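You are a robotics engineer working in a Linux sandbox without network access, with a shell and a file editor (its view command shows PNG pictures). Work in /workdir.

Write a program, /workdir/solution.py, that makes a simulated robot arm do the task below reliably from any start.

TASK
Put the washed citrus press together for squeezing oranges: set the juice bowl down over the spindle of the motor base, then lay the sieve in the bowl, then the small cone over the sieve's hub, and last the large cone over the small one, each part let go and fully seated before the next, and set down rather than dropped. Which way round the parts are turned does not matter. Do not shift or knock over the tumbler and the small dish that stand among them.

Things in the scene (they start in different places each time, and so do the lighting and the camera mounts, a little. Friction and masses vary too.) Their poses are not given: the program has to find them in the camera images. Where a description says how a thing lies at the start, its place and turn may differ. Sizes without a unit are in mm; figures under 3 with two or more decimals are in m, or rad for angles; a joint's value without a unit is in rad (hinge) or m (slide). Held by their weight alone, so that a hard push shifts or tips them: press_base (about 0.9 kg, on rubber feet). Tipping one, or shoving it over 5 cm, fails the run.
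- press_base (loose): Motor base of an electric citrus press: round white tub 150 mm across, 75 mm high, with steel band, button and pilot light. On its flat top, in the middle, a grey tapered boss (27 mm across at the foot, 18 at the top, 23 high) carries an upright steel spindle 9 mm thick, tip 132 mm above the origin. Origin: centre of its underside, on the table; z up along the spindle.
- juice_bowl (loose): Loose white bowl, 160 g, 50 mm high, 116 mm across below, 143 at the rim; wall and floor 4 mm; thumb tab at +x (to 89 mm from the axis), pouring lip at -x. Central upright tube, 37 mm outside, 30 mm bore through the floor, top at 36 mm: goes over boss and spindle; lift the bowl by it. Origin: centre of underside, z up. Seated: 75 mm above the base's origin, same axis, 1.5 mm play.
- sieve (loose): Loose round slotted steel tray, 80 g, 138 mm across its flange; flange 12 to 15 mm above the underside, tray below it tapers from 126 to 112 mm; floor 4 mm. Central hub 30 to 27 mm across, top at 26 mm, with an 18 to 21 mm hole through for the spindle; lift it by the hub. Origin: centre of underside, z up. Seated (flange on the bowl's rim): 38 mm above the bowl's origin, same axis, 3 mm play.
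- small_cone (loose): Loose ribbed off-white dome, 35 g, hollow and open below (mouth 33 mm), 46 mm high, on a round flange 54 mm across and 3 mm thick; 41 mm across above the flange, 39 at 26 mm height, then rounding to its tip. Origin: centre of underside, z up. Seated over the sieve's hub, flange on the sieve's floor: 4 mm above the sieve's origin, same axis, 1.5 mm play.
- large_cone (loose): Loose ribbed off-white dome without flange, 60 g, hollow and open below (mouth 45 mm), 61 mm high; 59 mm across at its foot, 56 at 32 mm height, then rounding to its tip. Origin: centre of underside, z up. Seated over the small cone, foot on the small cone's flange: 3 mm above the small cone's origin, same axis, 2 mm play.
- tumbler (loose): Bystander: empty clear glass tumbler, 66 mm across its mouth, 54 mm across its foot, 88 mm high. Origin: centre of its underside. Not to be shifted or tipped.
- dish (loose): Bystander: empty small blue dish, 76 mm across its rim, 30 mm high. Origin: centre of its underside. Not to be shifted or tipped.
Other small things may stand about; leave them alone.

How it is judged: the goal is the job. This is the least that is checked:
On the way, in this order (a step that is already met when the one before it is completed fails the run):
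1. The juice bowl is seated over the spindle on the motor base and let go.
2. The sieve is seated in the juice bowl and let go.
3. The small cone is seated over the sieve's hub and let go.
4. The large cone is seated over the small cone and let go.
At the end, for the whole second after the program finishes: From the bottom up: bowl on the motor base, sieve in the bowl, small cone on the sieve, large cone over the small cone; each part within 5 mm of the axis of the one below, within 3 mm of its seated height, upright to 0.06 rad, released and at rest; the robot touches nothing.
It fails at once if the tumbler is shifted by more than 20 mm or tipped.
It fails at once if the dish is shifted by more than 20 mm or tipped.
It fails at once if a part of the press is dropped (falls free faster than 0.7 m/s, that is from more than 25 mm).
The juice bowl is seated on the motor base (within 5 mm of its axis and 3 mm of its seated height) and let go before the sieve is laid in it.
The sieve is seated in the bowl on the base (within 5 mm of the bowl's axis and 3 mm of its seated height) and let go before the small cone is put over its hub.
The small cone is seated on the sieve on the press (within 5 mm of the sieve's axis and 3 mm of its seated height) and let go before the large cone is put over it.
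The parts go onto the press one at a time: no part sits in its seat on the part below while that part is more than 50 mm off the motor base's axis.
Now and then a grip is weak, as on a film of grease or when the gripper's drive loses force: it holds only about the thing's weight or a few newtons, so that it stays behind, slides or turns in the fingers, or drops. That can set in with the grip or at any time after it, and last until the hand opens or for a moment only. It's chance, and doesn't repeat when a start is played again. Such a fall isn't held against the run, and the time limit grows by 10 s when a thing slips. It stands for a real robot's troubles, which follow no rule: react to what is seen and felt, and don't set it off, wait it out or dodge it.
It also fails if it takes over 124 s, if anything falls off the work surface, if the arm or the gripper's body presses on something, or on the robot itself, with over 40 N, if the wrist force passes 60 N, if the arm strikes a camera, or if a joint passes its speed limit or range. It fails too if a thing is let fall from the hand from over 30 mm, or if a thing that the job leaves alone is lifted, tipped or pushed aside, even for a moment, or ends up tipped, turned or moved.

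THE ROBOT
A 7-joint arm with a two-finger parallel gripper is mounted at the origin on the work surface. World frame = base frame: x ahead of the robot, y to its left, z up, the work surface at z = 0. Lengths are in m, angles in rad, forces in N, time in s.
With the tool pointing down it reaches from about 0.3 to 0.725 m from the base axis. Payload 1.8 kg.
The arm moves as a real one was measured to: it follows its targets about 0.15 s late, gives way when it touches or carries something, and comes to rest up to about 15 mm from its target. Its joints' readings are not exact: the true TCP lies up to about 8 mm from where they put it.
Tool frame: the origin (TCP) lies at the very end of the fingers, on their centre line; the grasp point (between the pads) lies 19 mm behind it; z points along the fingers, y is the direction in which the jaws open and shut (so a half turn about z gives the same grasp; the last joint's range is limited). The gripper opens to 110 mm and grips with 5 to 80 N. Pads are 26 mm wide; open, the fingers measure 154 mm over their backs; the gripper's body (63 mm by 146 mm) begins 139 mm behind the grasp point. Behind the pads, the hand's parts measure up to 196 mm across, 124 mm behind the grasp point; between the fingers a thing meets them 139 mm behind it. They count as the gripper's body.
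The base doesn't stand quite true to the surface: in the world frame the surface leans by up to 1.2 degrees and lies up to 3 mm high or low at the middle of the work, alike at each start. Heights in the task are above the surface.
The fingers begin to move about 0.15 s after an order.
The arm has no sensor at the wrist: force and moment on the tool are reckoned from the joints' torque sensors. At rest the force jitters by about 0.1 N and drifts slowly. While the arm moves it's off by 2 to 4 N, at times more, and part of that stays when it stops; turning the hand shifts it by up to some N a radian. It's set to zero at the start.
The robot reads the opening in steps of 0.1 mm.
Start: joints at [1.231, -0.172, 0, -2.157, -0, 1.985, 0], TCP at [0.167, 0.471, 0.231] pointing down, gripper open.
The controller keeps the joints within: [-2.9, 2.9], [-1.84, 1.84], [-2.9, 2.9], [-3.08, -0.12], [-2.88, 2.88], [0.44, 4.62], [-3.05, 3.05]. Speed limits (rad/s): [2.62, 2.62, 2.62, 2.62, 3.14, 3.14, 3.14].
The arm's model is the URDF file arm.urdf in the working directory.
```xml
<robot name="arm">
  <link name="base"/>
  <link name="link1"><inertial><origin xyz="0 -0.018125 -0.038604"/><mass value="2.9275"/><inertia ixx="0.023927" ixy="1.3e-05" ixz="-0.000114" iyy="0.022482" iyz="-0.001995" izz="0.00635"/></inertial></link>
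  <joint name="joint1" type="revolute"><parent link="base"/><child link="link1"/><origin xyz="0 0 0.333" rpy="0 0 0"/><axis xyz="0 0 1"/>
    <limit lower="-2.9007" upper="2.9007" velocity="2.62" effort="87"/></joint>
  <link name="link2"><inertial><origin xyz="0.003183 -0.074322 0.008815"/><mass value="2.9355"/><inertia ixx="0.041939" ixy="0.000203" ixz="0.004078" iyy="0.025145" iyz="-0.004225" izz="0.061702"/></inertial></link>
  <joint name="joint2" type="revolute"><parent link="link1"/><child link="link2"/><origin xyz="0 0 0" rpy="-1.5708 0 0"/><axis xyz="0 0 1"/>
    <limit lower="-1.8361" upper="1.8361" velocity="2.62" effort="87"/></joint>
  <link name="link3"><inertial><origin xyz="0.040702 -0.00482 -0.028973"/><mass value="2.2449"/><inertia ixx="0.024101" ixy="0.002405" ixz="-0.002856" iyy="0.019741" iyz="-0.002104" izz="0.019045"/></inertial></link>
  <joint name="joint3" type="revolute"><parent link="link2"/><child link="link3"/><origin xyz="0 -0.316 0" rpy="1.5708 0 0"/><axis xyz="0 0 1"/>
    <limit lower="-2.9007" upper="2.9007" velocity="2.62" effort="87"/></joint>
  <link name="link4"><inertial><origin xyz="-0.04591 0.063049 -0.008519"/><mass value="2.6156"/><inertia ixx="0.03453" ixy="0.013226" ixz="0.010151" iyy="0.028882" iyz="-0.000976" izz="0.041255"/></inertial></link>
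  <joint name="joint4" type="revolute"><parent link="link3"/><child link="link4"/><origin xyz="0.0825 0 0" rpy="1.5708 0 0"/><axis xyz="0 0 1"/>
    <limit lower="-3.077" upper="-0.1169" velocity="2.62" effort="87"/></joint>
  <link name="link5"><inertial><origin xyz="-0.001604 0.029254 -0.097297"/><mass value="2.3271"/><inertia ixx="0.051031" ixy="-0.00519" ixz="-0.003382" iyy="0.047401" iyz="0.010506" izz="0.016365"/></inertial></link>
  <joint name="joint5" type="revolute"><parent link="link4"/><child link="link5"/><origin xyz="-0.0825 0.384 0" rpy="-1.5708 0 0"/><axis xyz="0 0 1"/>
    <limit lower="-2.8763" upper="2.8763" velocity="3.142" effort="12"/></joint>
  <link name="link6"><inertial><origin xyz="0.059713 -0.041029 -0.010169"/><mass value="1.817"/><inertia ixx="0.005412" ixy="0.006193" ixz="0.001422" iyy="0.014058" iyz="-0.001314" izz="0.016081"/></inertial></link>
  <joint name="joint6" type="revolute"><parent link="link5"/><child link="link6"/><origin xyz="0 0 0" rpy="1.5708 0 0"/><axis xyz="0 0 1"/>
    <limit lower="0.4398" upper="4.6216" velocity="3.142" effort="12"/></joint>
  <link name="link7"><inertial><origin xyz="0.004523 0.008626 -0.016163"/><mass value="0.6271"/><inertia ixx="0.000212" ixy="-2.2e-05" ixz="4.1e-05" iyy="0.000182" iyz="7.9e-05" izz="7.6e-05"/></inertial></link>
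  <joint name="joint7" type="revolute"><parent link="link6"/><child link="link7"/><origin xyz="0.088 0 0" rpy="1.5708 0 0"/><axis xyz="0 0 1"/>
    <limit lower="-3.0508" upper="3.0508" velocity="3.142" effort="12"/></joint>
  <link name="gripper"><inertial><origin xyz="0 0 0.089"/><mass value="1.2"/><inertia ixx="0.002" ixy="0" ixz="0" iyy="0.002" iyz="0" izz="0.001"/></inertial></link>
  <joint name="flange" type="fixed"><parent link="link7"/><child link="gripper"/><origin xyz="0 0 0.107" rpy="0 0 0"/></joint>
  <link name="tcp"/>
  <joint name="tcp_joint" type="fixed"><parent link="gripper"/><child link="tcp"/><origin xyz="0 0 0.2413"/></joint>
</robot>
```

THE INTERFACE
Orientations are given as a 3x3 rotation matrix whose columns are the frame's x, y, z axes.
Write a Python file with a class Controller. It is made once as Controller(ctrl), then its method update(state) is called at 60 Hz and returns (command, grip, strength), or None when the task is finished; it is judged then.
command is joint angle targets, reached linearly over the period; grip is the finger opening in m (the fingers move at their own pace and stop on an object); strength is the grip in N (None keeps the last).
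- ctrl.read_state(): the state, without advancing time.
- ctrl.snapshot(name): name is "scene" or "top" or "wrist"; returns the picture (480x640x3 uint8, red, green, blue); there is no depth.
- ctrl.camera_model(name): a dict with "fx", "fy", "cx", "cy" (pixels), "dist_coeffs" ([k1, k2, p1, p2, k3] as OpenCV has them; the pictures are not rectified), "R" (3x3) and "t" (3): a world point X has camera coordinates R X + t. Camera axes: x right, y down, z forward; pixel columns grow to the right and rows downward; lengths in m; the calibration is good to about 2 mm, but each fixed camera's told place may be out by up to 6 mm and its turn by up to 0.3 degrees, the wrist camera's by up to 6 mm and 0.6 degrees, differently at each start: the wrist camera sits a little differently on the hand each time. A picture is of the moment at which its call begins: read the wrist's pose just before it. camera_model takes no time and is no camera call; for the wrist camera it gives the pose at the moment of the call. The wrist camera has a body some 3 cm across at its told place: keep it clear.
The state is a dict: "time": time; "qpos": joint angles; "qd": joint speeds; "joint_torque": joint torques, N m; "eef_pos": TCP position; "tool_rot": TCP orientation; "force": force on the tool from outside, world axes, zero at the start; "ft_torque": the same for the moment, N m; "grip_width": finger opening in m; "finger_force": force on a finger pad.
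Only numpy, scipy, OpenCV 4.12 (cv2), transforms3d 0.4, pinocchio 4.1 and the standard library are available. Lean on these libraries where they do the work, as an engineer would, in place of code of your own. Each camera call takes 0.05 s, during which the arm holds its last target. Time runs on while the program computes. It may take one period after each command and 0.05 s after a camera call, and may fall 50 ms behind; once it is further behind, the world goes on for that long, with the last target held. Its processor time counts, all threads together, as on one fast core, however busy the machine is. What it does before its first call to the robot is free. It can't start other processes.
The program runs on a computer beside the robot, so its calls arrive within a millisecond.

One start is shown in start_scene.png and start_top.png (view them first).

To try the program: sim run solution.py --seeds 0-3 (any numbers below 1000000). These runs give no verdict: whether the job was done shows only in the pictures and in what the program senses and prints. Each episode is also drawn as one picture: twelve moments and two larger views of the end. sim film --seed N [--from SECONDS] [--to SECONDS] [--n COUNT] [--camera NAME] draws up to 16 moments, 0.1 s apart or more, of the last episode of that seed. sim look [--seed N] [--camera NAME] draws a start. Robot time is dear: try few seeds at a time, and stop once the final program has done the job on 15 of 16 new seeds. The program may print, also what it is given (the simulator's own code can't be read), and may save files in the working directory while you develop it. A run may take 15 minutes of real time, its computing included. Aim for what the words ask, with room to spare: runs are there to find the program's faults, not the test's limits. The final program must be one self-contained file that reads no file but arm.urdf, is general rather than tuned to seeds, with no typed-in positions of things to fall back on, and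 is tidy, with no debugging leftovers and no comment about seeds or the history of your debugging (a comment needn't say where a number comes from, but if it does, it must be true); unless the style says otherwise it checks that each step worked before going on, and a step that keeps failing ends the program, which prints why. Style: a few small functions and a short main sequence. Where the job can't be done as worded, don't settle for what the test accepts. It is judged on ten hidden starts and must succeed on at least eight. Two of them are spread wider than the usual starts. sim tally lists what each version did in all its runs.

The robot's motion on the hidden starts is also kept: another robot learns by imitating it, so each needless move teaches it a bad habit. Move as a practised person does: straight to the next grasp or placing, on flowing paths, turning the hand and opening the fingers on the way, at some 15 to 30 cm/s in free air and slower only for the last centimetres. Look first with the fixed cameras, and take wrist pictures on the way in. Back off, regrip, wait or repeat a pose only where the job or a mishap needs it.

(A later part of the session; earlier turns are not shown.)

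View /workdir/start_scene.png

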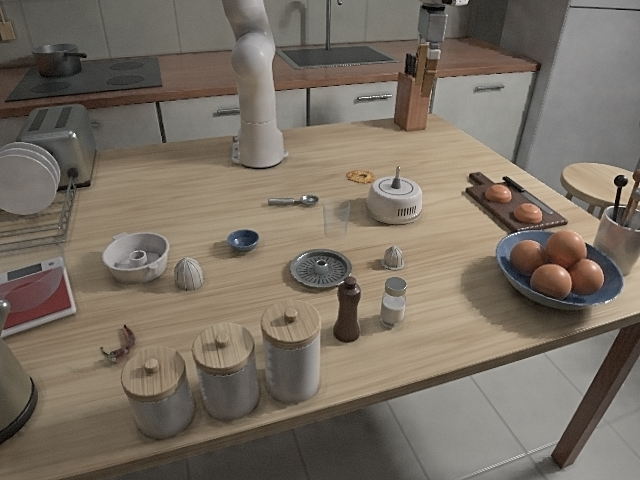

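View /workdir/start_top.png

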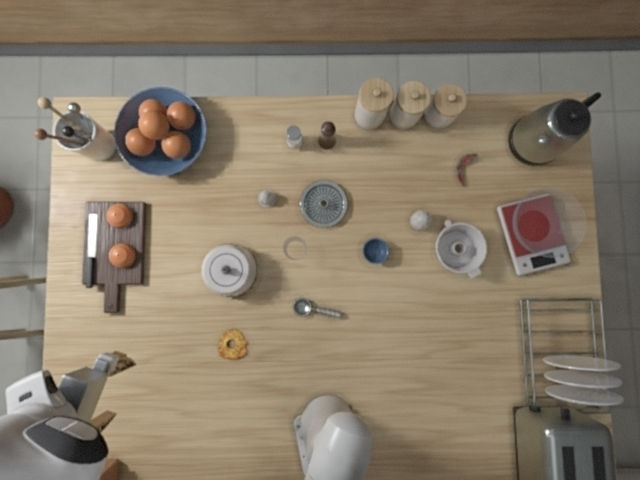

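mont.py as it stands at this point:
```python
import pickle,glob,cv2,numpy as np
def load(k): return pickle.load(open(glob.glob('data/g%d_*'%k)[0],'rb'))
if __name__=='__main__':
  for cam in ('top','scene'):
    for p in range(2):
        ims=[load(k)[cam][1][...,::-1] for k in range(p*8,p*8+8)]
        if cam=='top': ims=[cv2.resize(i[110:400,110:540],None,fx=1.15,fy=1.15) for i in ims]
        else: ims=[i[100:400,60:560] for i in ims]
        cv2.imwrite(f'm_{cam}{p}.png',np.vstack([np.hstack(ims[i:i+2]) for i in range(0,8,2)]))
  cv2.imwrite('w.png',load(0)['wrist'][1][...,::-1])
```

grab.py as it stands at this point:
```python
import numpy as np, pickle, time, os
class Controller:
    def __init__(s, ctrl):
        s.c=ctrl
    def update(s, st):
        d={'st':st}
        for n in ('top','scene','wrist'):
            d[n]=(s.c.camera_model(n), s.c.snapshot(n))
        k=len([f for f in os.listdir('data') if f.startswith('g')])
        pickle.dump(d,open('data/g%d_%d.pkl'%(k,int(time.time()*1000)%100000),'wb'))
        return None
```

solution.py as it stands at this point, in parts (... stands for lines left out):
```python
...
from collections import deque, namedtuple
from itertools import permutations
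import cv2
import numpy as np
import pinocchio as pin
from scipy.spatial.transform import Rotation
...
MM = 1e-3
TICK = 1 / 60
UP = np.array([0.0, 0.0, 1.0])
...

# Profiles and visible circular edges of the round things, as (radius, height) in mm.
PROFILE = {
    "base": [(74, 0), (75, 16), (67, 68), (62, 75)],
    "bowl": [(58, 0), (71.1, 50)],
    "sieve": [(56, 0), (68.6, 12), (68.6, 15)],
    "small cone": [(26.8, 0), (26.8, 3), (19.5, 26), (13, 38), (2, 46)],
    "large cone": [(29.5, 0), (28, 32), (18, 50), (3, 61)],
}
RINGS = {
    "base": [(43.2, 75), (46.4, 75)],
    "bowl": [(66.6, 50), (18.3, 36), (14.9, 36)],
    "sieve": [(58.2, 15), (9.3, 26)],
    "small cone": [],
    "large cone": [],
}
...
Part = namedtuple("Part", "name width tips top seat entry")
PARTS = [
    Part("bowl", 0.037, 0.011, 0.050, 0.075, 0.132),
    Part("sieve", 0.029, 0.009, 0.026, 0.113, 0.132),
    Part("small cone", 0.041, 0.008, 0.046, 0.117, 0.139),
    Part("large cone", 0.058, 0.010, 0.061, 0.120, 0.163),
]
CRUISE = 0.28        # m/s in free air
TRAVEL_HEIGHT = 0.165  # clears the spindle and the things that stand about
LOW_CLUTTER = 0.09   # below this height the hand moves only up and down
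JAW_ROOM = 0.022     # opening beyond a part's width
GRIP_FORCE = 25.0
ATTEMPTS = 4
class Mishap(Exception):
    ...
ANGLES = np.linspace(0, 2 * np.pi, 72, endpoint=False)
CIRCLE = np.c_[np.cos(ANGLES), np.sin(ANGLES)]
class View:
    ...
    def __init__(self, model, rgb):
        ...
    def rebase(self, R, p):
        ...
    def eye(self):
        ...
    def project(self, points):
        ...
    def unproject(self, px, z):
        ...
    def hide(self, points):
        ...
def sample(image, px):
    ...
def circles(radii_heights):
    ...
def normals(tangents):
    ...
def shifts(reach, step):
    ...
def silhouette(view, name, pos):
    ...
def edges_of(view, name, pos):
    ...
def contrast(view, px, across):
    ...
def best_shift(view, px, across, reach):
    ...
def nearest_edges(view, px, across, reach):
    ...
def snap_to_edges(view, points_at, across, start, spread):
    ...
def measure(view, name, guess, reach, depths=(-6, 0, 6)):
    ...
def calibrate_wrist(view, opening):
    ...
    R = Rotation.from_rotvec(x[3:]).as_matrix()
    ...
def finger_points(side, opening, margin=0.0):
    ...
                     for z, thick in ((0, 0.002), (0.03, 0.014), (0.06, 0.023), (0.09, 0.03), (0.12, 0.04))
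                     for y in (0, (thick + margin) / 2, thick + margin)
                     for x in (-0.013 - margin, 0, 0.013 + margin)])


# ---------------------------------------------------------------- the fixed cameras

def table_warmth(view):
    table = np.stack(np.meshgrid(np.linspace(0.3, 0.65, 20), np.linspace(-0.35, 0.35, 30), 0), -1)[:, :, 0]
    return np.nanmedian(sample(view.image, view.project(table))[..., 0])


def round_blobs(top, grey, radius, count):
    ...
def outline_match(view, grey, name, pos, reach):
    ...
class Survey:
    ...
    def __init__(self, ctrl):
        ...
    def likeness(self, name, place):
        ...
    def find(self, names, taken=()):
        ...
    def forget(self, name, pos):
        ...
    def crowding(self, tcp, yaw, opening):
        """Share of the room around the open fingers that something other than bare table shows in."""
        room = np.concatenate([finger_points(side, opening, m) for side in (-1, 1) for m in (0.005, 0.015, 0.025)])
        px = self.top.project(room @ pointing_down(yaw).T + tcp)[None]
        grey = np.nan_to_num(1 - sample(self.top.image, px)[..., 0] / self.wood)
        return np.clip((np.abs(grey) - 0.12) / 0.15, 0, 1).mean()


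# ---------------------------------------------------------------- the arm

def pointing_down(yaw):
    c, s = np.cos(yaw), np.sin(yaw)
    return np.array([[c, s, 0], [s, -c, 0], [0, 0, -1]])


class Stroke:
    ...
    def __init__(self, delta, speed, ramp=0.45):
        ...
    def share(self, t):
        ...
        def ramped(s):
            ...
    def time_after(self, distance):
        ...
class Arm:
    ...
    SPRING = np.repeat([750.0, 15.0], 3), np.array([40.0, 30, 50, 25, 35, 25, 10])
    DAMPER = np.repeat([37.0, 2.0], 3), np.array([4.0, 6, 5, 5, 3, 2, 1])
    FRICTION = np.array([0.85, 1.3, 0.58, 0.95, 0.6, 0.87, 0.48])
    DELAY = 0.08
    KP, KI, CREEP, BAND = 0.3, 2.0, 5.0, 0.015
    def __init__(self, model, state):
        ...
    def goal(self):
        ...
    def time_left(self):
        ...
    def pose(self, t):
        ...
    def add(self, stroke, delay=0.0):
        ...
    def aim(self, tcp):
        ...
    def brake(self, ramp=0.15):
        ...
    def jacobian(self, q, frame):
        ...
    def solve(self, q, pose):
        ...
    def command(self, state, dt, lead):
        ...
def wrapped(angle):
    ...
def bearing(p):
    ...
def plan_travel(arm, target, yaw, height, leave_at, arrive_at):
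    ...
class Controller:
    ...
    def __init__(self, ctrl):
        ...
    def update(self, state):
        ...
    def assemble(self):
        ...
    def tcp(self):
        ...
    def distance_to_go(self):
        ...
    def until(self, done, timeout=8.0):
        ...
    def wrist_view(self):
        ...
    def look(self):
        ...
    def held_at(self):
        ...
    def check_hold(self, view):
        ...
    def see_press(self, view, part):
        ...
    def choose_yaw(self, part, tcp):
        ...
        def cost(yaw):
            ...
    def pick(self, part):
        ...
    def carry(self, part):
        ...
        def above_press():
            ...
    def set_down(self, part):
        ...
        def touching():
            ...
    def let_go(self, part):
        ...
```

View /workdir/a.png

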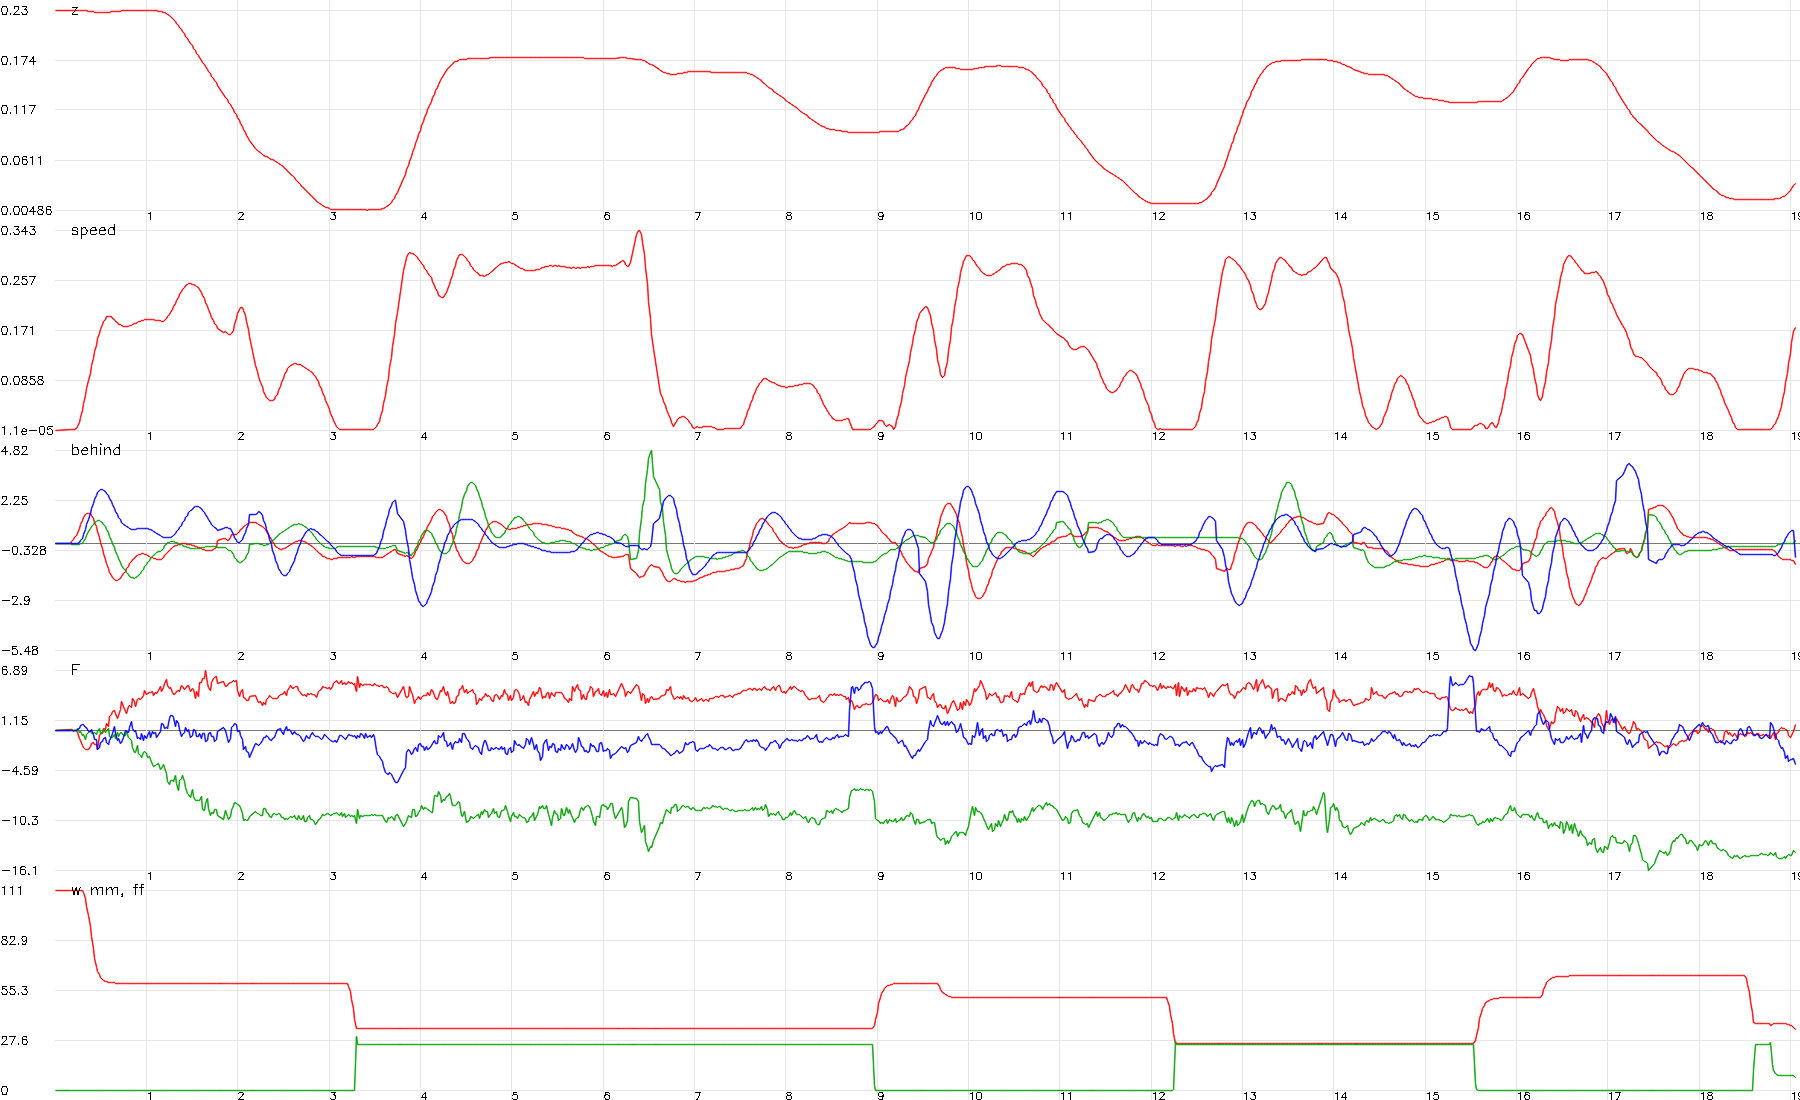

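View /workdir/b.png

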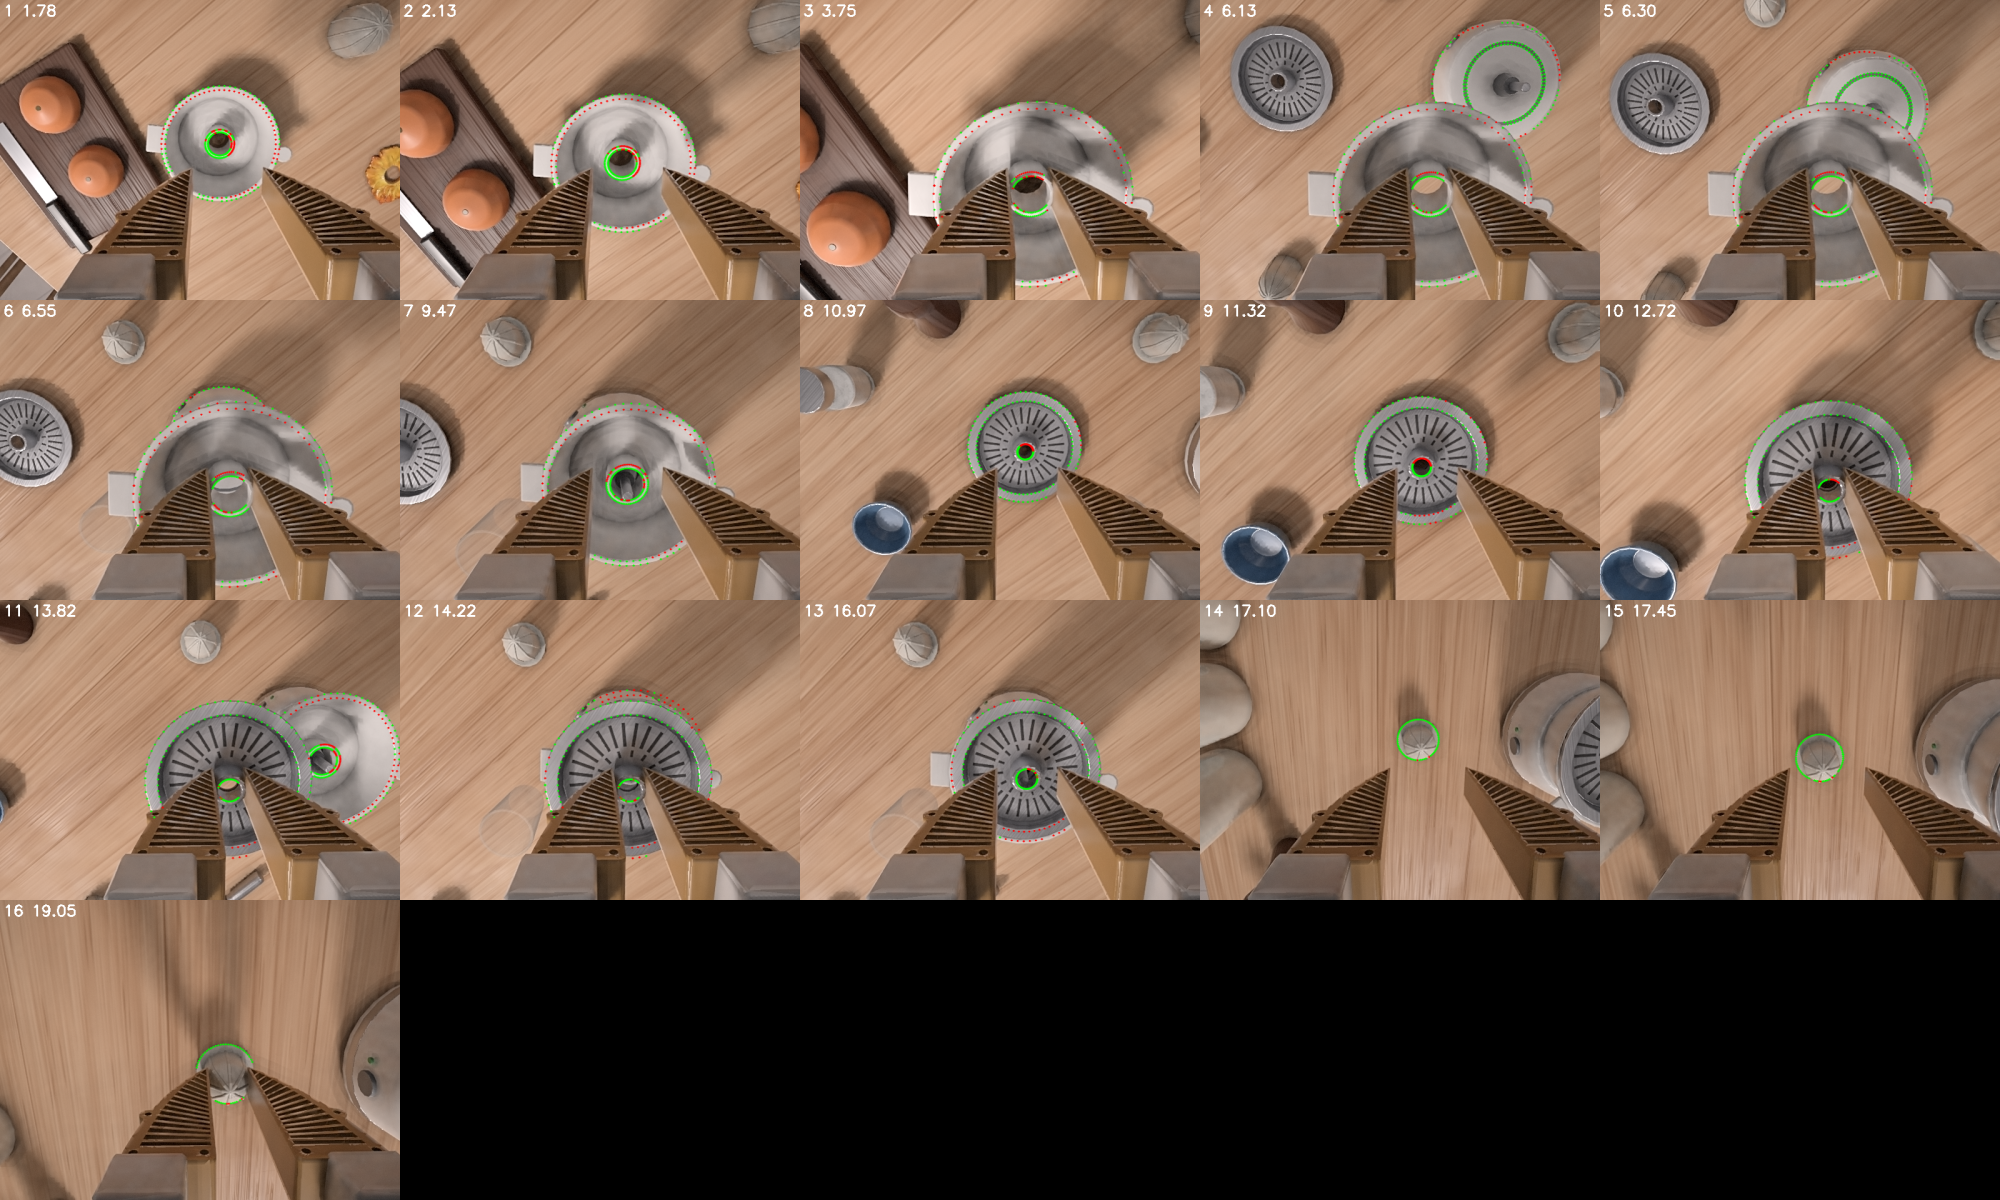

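```bash
cd /workdir; python - <<'E'
import pickle,glob,numpy as np
L=pickle.load(open(glob.glob('runs/*')[0],'rb'))
for l in L['log'][-40:]: print('%.2f z %.1f w %.1f ff %.1f'%(l[0]['time'],l[0]['eef_pos'][2]*1e3,l[0]['grip_width']*1e3,l[0]['finger_force']))
for l in L['log']:
    if 8.6<l[0]['time']<9.1: print('%.2f z %.1f Fz %.1f beh %.1f'%(l[0]['time'],l[0]['eef_pos'][2]*1e3,l[0]['force'][2],l[2][2]*1e3),l[4])
E
cat > t11.py <<'E'
from mont import *; import solution as S
np.set_printoptions(precision=3,suppress=True,linewidth=170)
class C:
    def __init__(s,d): s.d=d
    def camera_model(s,n): return s.d[n][0]
    def snapshot(s,n): return s.d[n][1]
ims=[]
for k in range(16):
    d=load(k); s=S.Survey(C(d)); w=s.find(['base','bowl','sieve']); w|=s.find(['small cone','large cone'],w.values())
    g=s.top_grey; occ=np.clip(np.maximum(g-.12,-g-.12)/.15,0,1); im=(d['top'][1][...,::-1]*(1-.5*occ[...,None]*[1,1,-.6])).clip(0,255).astype(np.uint8).copy()
    for n,p in w.items(): cv2.putText(im,n[:2],tuple((s.top.project(p)+[-8,4]).astype(int)),0,.45,(255,0,0),1)
    ims.append(im[100:370,120:530])
cv2.imwrite('a.png',np.vstack([np.hstack(ims[i:i+4]) for i in range(0,16,4)]))
E
python t11.py
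```

View /workdir/a.png

```text
18.40 z 17.0 w 63.0 ff 0.0
18.42 z 17.0 w 63.0 ff 0.0
18.43 z 17.0 w 63.0 ff 0.0
18.45 z 17.0 w 63.0 ff 0.0
18.47 z 17.0 w 63.0 ff 0.0
18.48 z 17.0 w 63.0 ff 0.0
18.50 z 17.0 w 63.0 ff 0.0
18.52 z 17.0 w 61.4 ff 0.0
18.53 z 17.0 w 58.3 ff 0.0
18.55 z 17.0 w 53.9 ff 0.0
18.57 z 17.0 w 48.8 ff 0.0
18.58 z 17.0 w 43.1 ff 0.0
18.60 z 17.0 w 37.1 ff 11.0
18.62 z 17.0 w 36.6 ff 24.9
18.63 z 17.0 w 36.6 ff 24.9
18.65 z 17.0 w 36.6 ff 24.9
18.67 z 17.0 w 36.6 ff 24.9
18.68 z 17.0 w 36.6 ff 24.9
18.70 z 17.0 w 36.6 ff 24.9
18.72 z 17.0 w 36.6 ff 24.9
18.73 z 17.0 w 36.6 ff 24.9
18.75 z 17.0 w 36.6 ff 24.9
18.77 z 17.0 w 36.6 ff 24.9
18.78 z 17.0 w 35.6 ff 26.2
18.80 z 17.0 w 36.2 ff 14.1
18.82 z 17.1 w 36.7 ff 10.5
18.83 z 17.3 w 36.8 ff 9.1
18.85 z 17.4 w 37.0 ff 8.5
18.87 z 17.7 w 37.0 ff 8.2
18.88 z 18.2 w 37.0 ff 8.0
18.90 z 18.8 w 36.8 ff 7.9
18.92 z 19.5 w 36.8 ff 7.9
18.93 z 20.5 w 36.7 ff 7.9
18.95 z 21.7 w 36.6 ff 7.9
18.97 z 23.2 w 36.3 ff 7.8
18.98 z 25.0 w 36.0 ff 7.8
19.00 z 27.0 w 35.8 ff 7.8
19.02 z 29.4 w 35.4 ff 7.8
19.03 z 32.0 w 34.7 ff 7.8
19.05 z 35.0 w 33.4 ff 6.7
8.62 z 93.6 Fz -0.8 beh -0.3 set_down
8.63 z 93.3 Fz -0.8 beh -0.4 set_down
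8.65 z 93.1 Fz -0.5 beh -0.4 set_down
8.67 z 92.8 Fz -0.6 beh -0.5 set_down
8.68 z 92.4 Fz -0.7 beh -0.6 set_down
8.70 z 92.1 Fz 2.2 beh -0.6 set_down
8.72 z 91.9 Fz 4.9 beh -0.8 set_down
8.73 z 91.9 Fz 4.9 beh -1.1 set_down
8.75 z 91.9 Fz 4.2 beh -1.5 set_down
8.77 z 91.9 Fz 4.8 beh -1.9 set_down
8.78 z 91.9 Fz 4.8 beh -2.2 set_down
8.80 z 91.9 Fz 4.5 beh -2.6 let_go
8.82 z 91.9 Fz 4.8 beh -3.0 let_go
8.83 z 91.9 Fz 5.1 beh -3.3 let_go
8.85 z 91.9 Fz 5.2 beh -3.7 let_go
8.87 z 91.9 Fz 5.4 beh -4.0 let_go
8.88 z 91.9 Fz 5.4 beh -4.4 let_go
8.90 z 91.9 Fz 5.5 beh -4.7 let_go
8.92 z 91.9 Fz 5.6 beh -5.0 let_go
8.93 z 91.9 Fz 5.5 beh -5.2 let_go
8.95 z 91.9 Fz 4.8 beh -5.3 let_go
8.97 z 92.0 Fz 0.4 beh -5.4 let_go
8.98 z 92.1 Fz -0.3 beh -5.3 let_go
9.00 z 92.3 Fz -0.2 beh -5.1 let_go
9.02 z 92.5 Fz -0.5 beh -4.8 let_go
9.03 z 92.7 Fz -0.2 beh -4.5 let_go
9.05 z 93.0 Fz -0.4 beh -4.3 let_go
9.07 z 93.2 Fz -0.1 beh -4.0 let_go
9.08 z 93.4 Fz 0.1 beh -3.7 let_go
```

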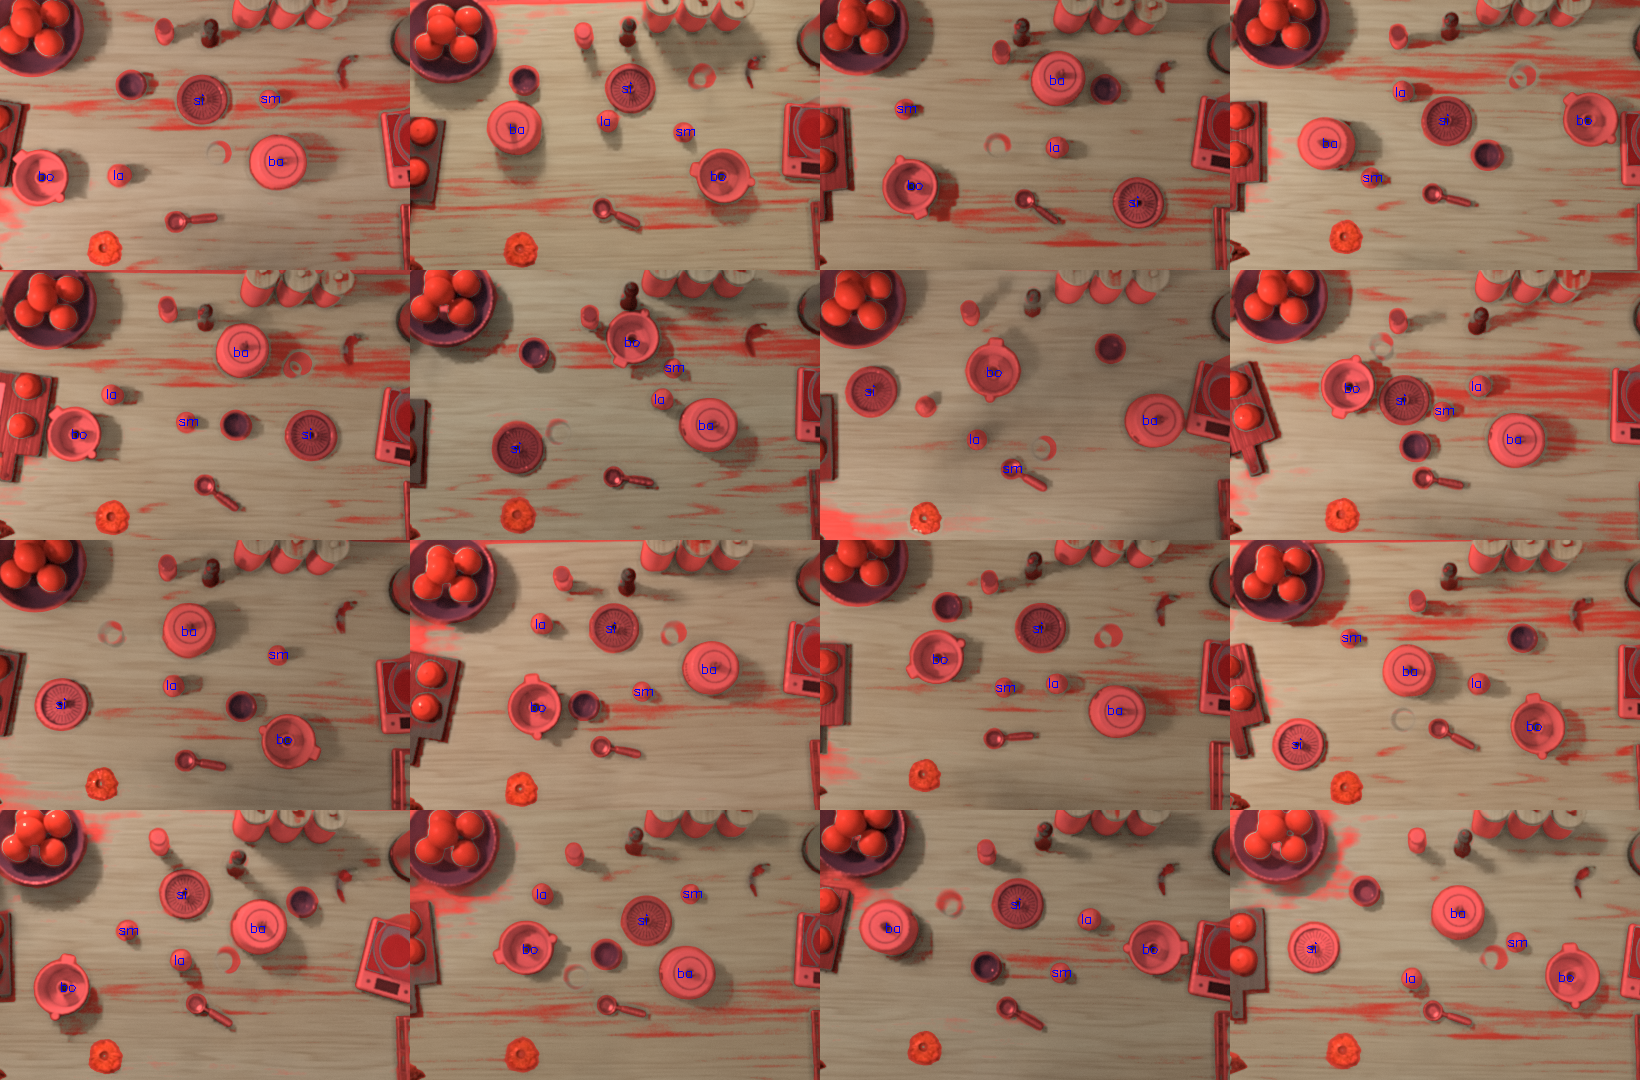

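```bash
cd /workdir; for s in $(seq 16 39); do sim run grab.py --seeds $s >/dev/null; done
python - <<'E'
s=open('solution.py').read()
a=s.index("def table_warmth"); b=s.index("# ---------------------------------------------------------------- the arm")
s=s[:a]+'''def greyness(view):
    """0 on the wooden table, about 1 on white and steel, more on blue and below 0 on red."""
    warmth = view.image[..., 0]
    table = np.stack(np.meshgrid(np.linspace(0.3, 0.65, 20), np.linspace(-0.35, 0.35, 30), 0), -1)[:, :, 0]
    wood = np.nanmedian(sample(warmth, view.project(table)))
    for tolerance in (0.35, 0.2):
        bare = cv2.erode((np.abs(1 - warmth / wood) < tolerance).astype(np.float32), np.ones((5, 5))) + 1e-3
        wood = cv2.blur(np.where(bare > 0.5, warmth, wood) * bare, (61, 61)) / cv2.blur(bare, (61, 61))
    return 1 - warmth / wood


def round_blobs(top, image, radius):
    """The places within the arm's reach where the top view's image is most like a disc of this radius."""
    r = radius * top.focal[0] / top.eye[2]
    half = int(r + 6)
    d = np.hypot(*np.mgrid[-half:half + 1, -half:half + 1])
    disc, ring = d < r, (d > r + 2) & (d < r + 6)
    response = cv2.filter2D(image, -1, disc / disc.sum() - ring / ring.sum())
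    rows, cols = np.nonzero((response == cv2.dilate(response, np.ones((half, half)))) & (response > 0.04))
    places = top.unproject(np.c_[cols, rows][np.argsort(-response[rows, cols])], 0.03) * [1, 1, 0]
    return [p for p in places if 0.25 < np.linalg.norm(p) < 0.79 and p[0] > 0.1][:10]


def outline_match(view, image, name, pos, reach):
    """How much higher the image is inside a thing's outline than outside, at the best place near pos."""
    tried = shifts(reach, 0.75)
    px = view.project(silhouette(view, name, pos) + pos) + tried
    score = np.nan_to_num(sample(image, px - 1.5 * CIRCLE) - sample(image, px + 1.5 * CIRCLE)).mean(1)
    return score.max(), view.unproject(view.project(pos) + tried[score.argmax(), 0], 0)


class Survey:
    """The table as the two fixed cameras see it."""

    def __init__(self, ctrl):
        self.top, self.scene = (View(ctrl.camera_model(n), ctrl.snapshot(n)) for n in ("top", "scene"))
        self.grey = greyness(self.top), greyness(self.scene)
        brightness = self.top.image[..., 1]
        self.clutter = ((np.abs(self.grey[0]) > 0.35) | (brightness < np.median(brightness) - 0.7)).astype(np.float32)
        self.mark("tumbler", self.find_tumbler(), 1)

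    def likeness(self, images, name, place):
        from_top, pos = outline_match(self.top, images[0], name, place, 4.5)
        return from_top + outline_match(self.scene, images[1], name, pos, 7.5)[0], pos

    def shade(self, pos):
        """Greyness of the middle of the thing at pos."""
        return np.median(sample(self.grey[0], self.top.project(circles([(8, 30), (15, 30)]) + pos)[None]))

    def find_tumbler(self):
        """Clear glass shows as a faint veil over the wood."""
        veil = [g.clip(0, 0.25) * (cv2.dilate(g, np.ones((7, 7))) < 0.6) for g in self.grey]
        found = [self.likeness(veil, "tumbler", p) for p in round_blobs(self.top, veil[0], 0.032)]
        return max(found, key=lambda f: f[0], default=(0, np.zeros(3)))[1]

    def find(self, names, taken=(), base=None):
        """Positions of the named things, all of about one size, leaving out the places already taken."""
        images = [g.clip(0, 1) for g in self.grey]
        radius = max(r for r, _ in PROFILE[names[0]]) * MM
        places = [p for p in round_blobs(self.top, images[0].clip(0, 0.8) * (self.grey[0] < 1.5), radius)
                  if all(np.linalg.norm((p - t)[:2]) > 0.04 for t in taken)]

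        def rate(name, place):
            score, pos = self.likeness(images, name, place)
            if "cone" in name:  # off-white: less grey than the base, or than steel things of their size
                score -= 2.5 * max(self.shade(pos) / self.shade(base + [0.028, 0, 0.045]) - 0.87, 0)
            return score, pos
        table = [{name: rate(name, place) for name in names} for place in places]
        choices = [[row[name] for row, name in zip(rows, names)] for rows in permutations(table, len(names))]
        self.choices = choices
        best = max(choices, key=lambda c: sum(score for score, _ in c), default=[(0, None)])
        if min(score for score, _ in best) < 0.3:
            raise Mishap("the fixed cameras do not find the " + " and ".join(names))
        return {name: pos for name, (_, pos) in zip(names, best)}

    def mark(self, name, pos, present):
        """Add a thing to the clutter map, or take it off."""
        hull = cv2.convexHull(self.top.project(circles(PROFILE[name]) + pos).astype(np.int32))
        cv2.fillConvexPoly(self.clutter, hull, present)
        cv2.polylines(self.clutter, [hull], True, present, 4)

    def crowding(self, tcp, yaw, opening):
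        """Share of the room around the open fingers that other things show in."""
        room = np.concatenate([finger_points(side, opening, m) for side in (-1, 1) for m in (0.005, 0.015, 0.025)])
        return np.nan_to_num(sample(self.clutter, self.top.project(room @ pointing_down(yaw).T + tcp)[None])).mean()


'''+s[b:]
s=s.replace('''(18, 50), (3, 61)],
''','''(18, 50), (3, 61)],
    "tumbler": [(27, 0), (33, 88)],
''')
open('solution.py','w').write(s)
E
cat > t11.py <<'E'
from mont import *; import solution as S, time
np.set_printoptions(precision=2,suppress=True,linewidth=170)
class C:
    def __init__(s,d): s.d=d
    def camera_model(s,n): return s.d[n][0]
    def snapshot(s,n): return s.d[n][1]
ims=[]; X=[]
def marg(s):
    c=sorted(s.choices,key=lambda c:-sum(a for a,_ in c)); return '%s margin %.2f'%(np.array([a for a,_ in c[0]]),sum(a for a,_ in c[0])-sum(a for a,_ in c[1]))
for k in range(40):
    d=load(k); t=time.time(); s=S.Survey(C(d)); w=s.find(['base','bowl','sieve']); m=marg(s); w|=s.find(['small cone','large cone'],w.values(),w['base']); t=time.time()-t
    v=S.View(*d['wrist']); v.rebase(d['st']['tool_rot'],d['st']['eef_pos']); R,p=S.calibrate_wrist(v,d['st']['grip_width']); X.append(p*1e3)
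    print(k,m,'|',marg(s),'%.2f'%t,p*1e3,'rmax %.3f'%max(np.linalg.norm(p) for p in w.values()))
    occ=s.clutter; im=(d['top'][1][...,::-1]*(1-.3*occ[...,None]*[1,1,-.6])).clip(0,255).astype(np.uint8).copy()
    w['tumbler']=s.find_tumbler()
    for n,p in w.items(): cv2.putText(im,n[:2],tuple((s.top.project(p)+[-8,-10]).astype(int)),0,.45,(255,0,0),1)
    ims.append(im[110:340,130:520])
print(np.mean(X,0),np.std(X,0))
cv2.imwrite('a.png',np.vstack([np.hstack(ims[i:i+5]) for i in range(0,40,5)]))
E
python t11.py
```

View /workdir/a.png

```text
0 [0.91 0.8  1.12] margin 0.48 | [0.94 0.6 ] margin 0.35 0.13 [-4.54  1.83 -1.79] rmax 0.669
1 [0.75 0.9  0.99] margin 0.30 | [0.79 0.78] margin 0.39 0.13 [-2.82 -3.54 -1.68] rmax 0.668
2 [0.83 0.89 1.07] margin 0.38 | [0.75 0.74] margin 0.33 0.13 [-5.13  1.8   0.05] rmax 0.712
3 [0.67 0.79 0.98] margin 0.39 | [0.71 0.65] margin 0.24 0.13 [-0.67  0.4  -2.97] rmax 0.708
4 [0.86 0.79 1.03] margin 0.41 | [0.72 0.62] margin 0.23 0.13 [0.36 0.61 4.38] rmax 0.702
5 [0.94 0.84 0.98] margin 0.29 | [0.89 0.78] margin 0.50 0.13 [ 3.73  1.52 -0.05] rmax 0.713
6 [0.78 0.73 1.18] margin 0.28 | [0.56 0.55] margin 0.11 0.13 [-1.05  2.27 -4.9 ] rmax 0.709
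7 [0.89 0.9  1.09] margin 0.38 | [0.91 0.8 ] margin 0.30 0.13 [-1.66 -0.82 -1.9 ] rmax 0.626
8 [0.71 0.76 1.2 ] margin 0.22 | [0.77 0.59] margin 0.35 0.13 [-2.97 -1.16 -2.18] rmax 0.658
9 [0.82 0.89 1.  ] margin 0.34 | [0.88 0.62] margin 0.32 0.13 [-1.05  3.47 -1.85] rmax 0.726
10 [0.87 0.82 1.01] margin 0.35 | [0.81 0.79] margin 0.32 0.13 [-5.9  -3.72  2.15] rmax 0.652
11 [0.71 0.85 1.05] margin 0.29 | [0.77 0.67] margin 0.32 0.13 [-5.83  3.09  1.41] rmax 0.694
12 [0.94 1.03 1.26] margin 0.62 | [0.84 0.88] margin 0.48 0.13 [ 0.13  0.5  -2.14] rmax 0.683
13 [0.89 0.89 1.12] margin 0.23 | [0.89 0.68] margin 0.28 0.13 [-0.59  4.09 -3.42] rmax 0.717
14 [0.8  0.83 1.11] margin 0.25 | [0.88 0.76] margin 0.43 0.13 [-3.88  1.74 -1.32] rmax 0.664
15 [0.76 0.94 1.07] margin 0.40 | [0.8  0.78] margin 0.39 0.13 [-0.34 -5.07 -4.6 ] rmax 0.622
16 [0.9  0.9  1.07] margin 0.36 | [0.95 0.76] margin 0.36 0.13 [-5.78  0.91 -1.34] rmax 0.701
17 [0.72 0.89 1.19] margin 0.42 | [0.92 0.74] margin 0.43 0.13 [ 1.97 -0.75  0.08] rmax 0.695
18 [0.78 0.85 1.06] margin 0.25 | [0.86 0.93] margin 0.46 0.13 [-5.02  1.66 -4.37] rmax 0.624
19 [0.78 0.9  1.1 ] margin 0.25 | [0.72 0.6 ] margin 0.21 0.13 [-2.19 -2.57 -0.29] rmax 0.723
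20 [0.88 0.88 1.18] margin 0.40 | [0.7 0.8] margin 0.27 0.13 [-1.07  0.63 -2.93] rmax 0.690
21 [0.91 0.73 1.06] margin 0.28 | [0.86 0.62] margin 0.22 0.13 [ 0.86  1.28 -2.43] rmax 0.678
22 [0.84 0.78 1.2 ] margin 0.25 | [0.82 0.57] margin 0.20 0.13 [-2.09  1.58  1.38] rmax 0.590
23 [0.74 0.79 1.15] margin 0.17 | [0.73 0.67] margin 0.28 0.13 [-3.07  0.94 -1.86] rmax 0.710
24 [0.85 0.9  1.13] margin 0.21 | [0.9  0.71] margin 0.42 0.13 [ 3.83 -4.27  1.31] rmax 0.601
25 [0.78 0.83 1.09] margin 0.41 | [0.68 0.59] margin 0.24 0.13 [-2.71 -3.54 -0.96] rmax 0.693
26 [0.81 0.82 1.13] margin 0.27 | [0.87 0.75] margin 0.46 0.13 [-5.91 -1.03 -2.1 ] rmax 0.652
27 [0.85 0.78 1.19] margin 0.28 | [0.98 0.71] margin 0.33 0.14 [-0.45  4.69  1.71] rmax 0.717
28 [0.69 0.84 1.11] margin 0.21 | [0.63 0.76] margin 0.27 0.13 [ 3.38 -1.72  1.65] rmax 0.698
29 [0.9  0.84 1.18] margin 0.27 | [0.72 0.89] margin 0.33 0.13 [-4.02  1.06 -3.29] rmax 0.592
30 [0.97 0.75 1.05] margin 0.27 | [0.86 0.68] margin 0.34 0.13 [-3.42 -0.07  0.88] rmax 0.696
31 [0.92 0.85 1.  ] margin 0.46 | [0.74 0.61] margin 0.20 0.13 [ 2.12  5.54 -1.61] rmax 0.715
32 [0.73 0.76 1.16] margin 0.23 | [0.76 0.62] margin 0.18 0.14 [-0.91 -0.63 -3.21] rmax 0.706
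33 [0.93 0.86 1.1 ] margin 0.34 | [0.81 0.87] margin 0.39 0.13 [3.94 0.33 0.4 ] rmax 0.704
34 [0.73 0.82 1.11] margin 0.20 | [0.64 0.75] margin 0.17 0.14 [-5.32 -1.41 -1.33] rmax 0.704
35 [0.92 0.74 1.1 ] margin 0.35 | [0.73 0.76] margin 0.35 0.13 [-4.27  2.07 -1.46] rmax 0.616
36 [0.77 0.87 1.15] margin 0.19 | [0.8  0.77] margin 0.40 0.13 [0.34 2.76 2.39] rmax 0.627
37 [0.81 0.73 0.94] margin 0.09 | [0.7 0.7] margin 0.39 0.13 [-1.92 -0.67  3.31] rmax 0.702
38 [0.64 0.86 0.98] margin 0.28 | [0.85 0.5 ] margin 0.17 0.13 [-3.69  1.63 -2.41] rmax 0.692
39 [0.76 0.88 1.19] margin 0.26 | [0.88 0.69] margin 0.37 0.13 [ 1.11  3.13 -0.73] rmax 0.687
[-1.66  0.46 -0.95] [2.84 2.42 2.15]
```

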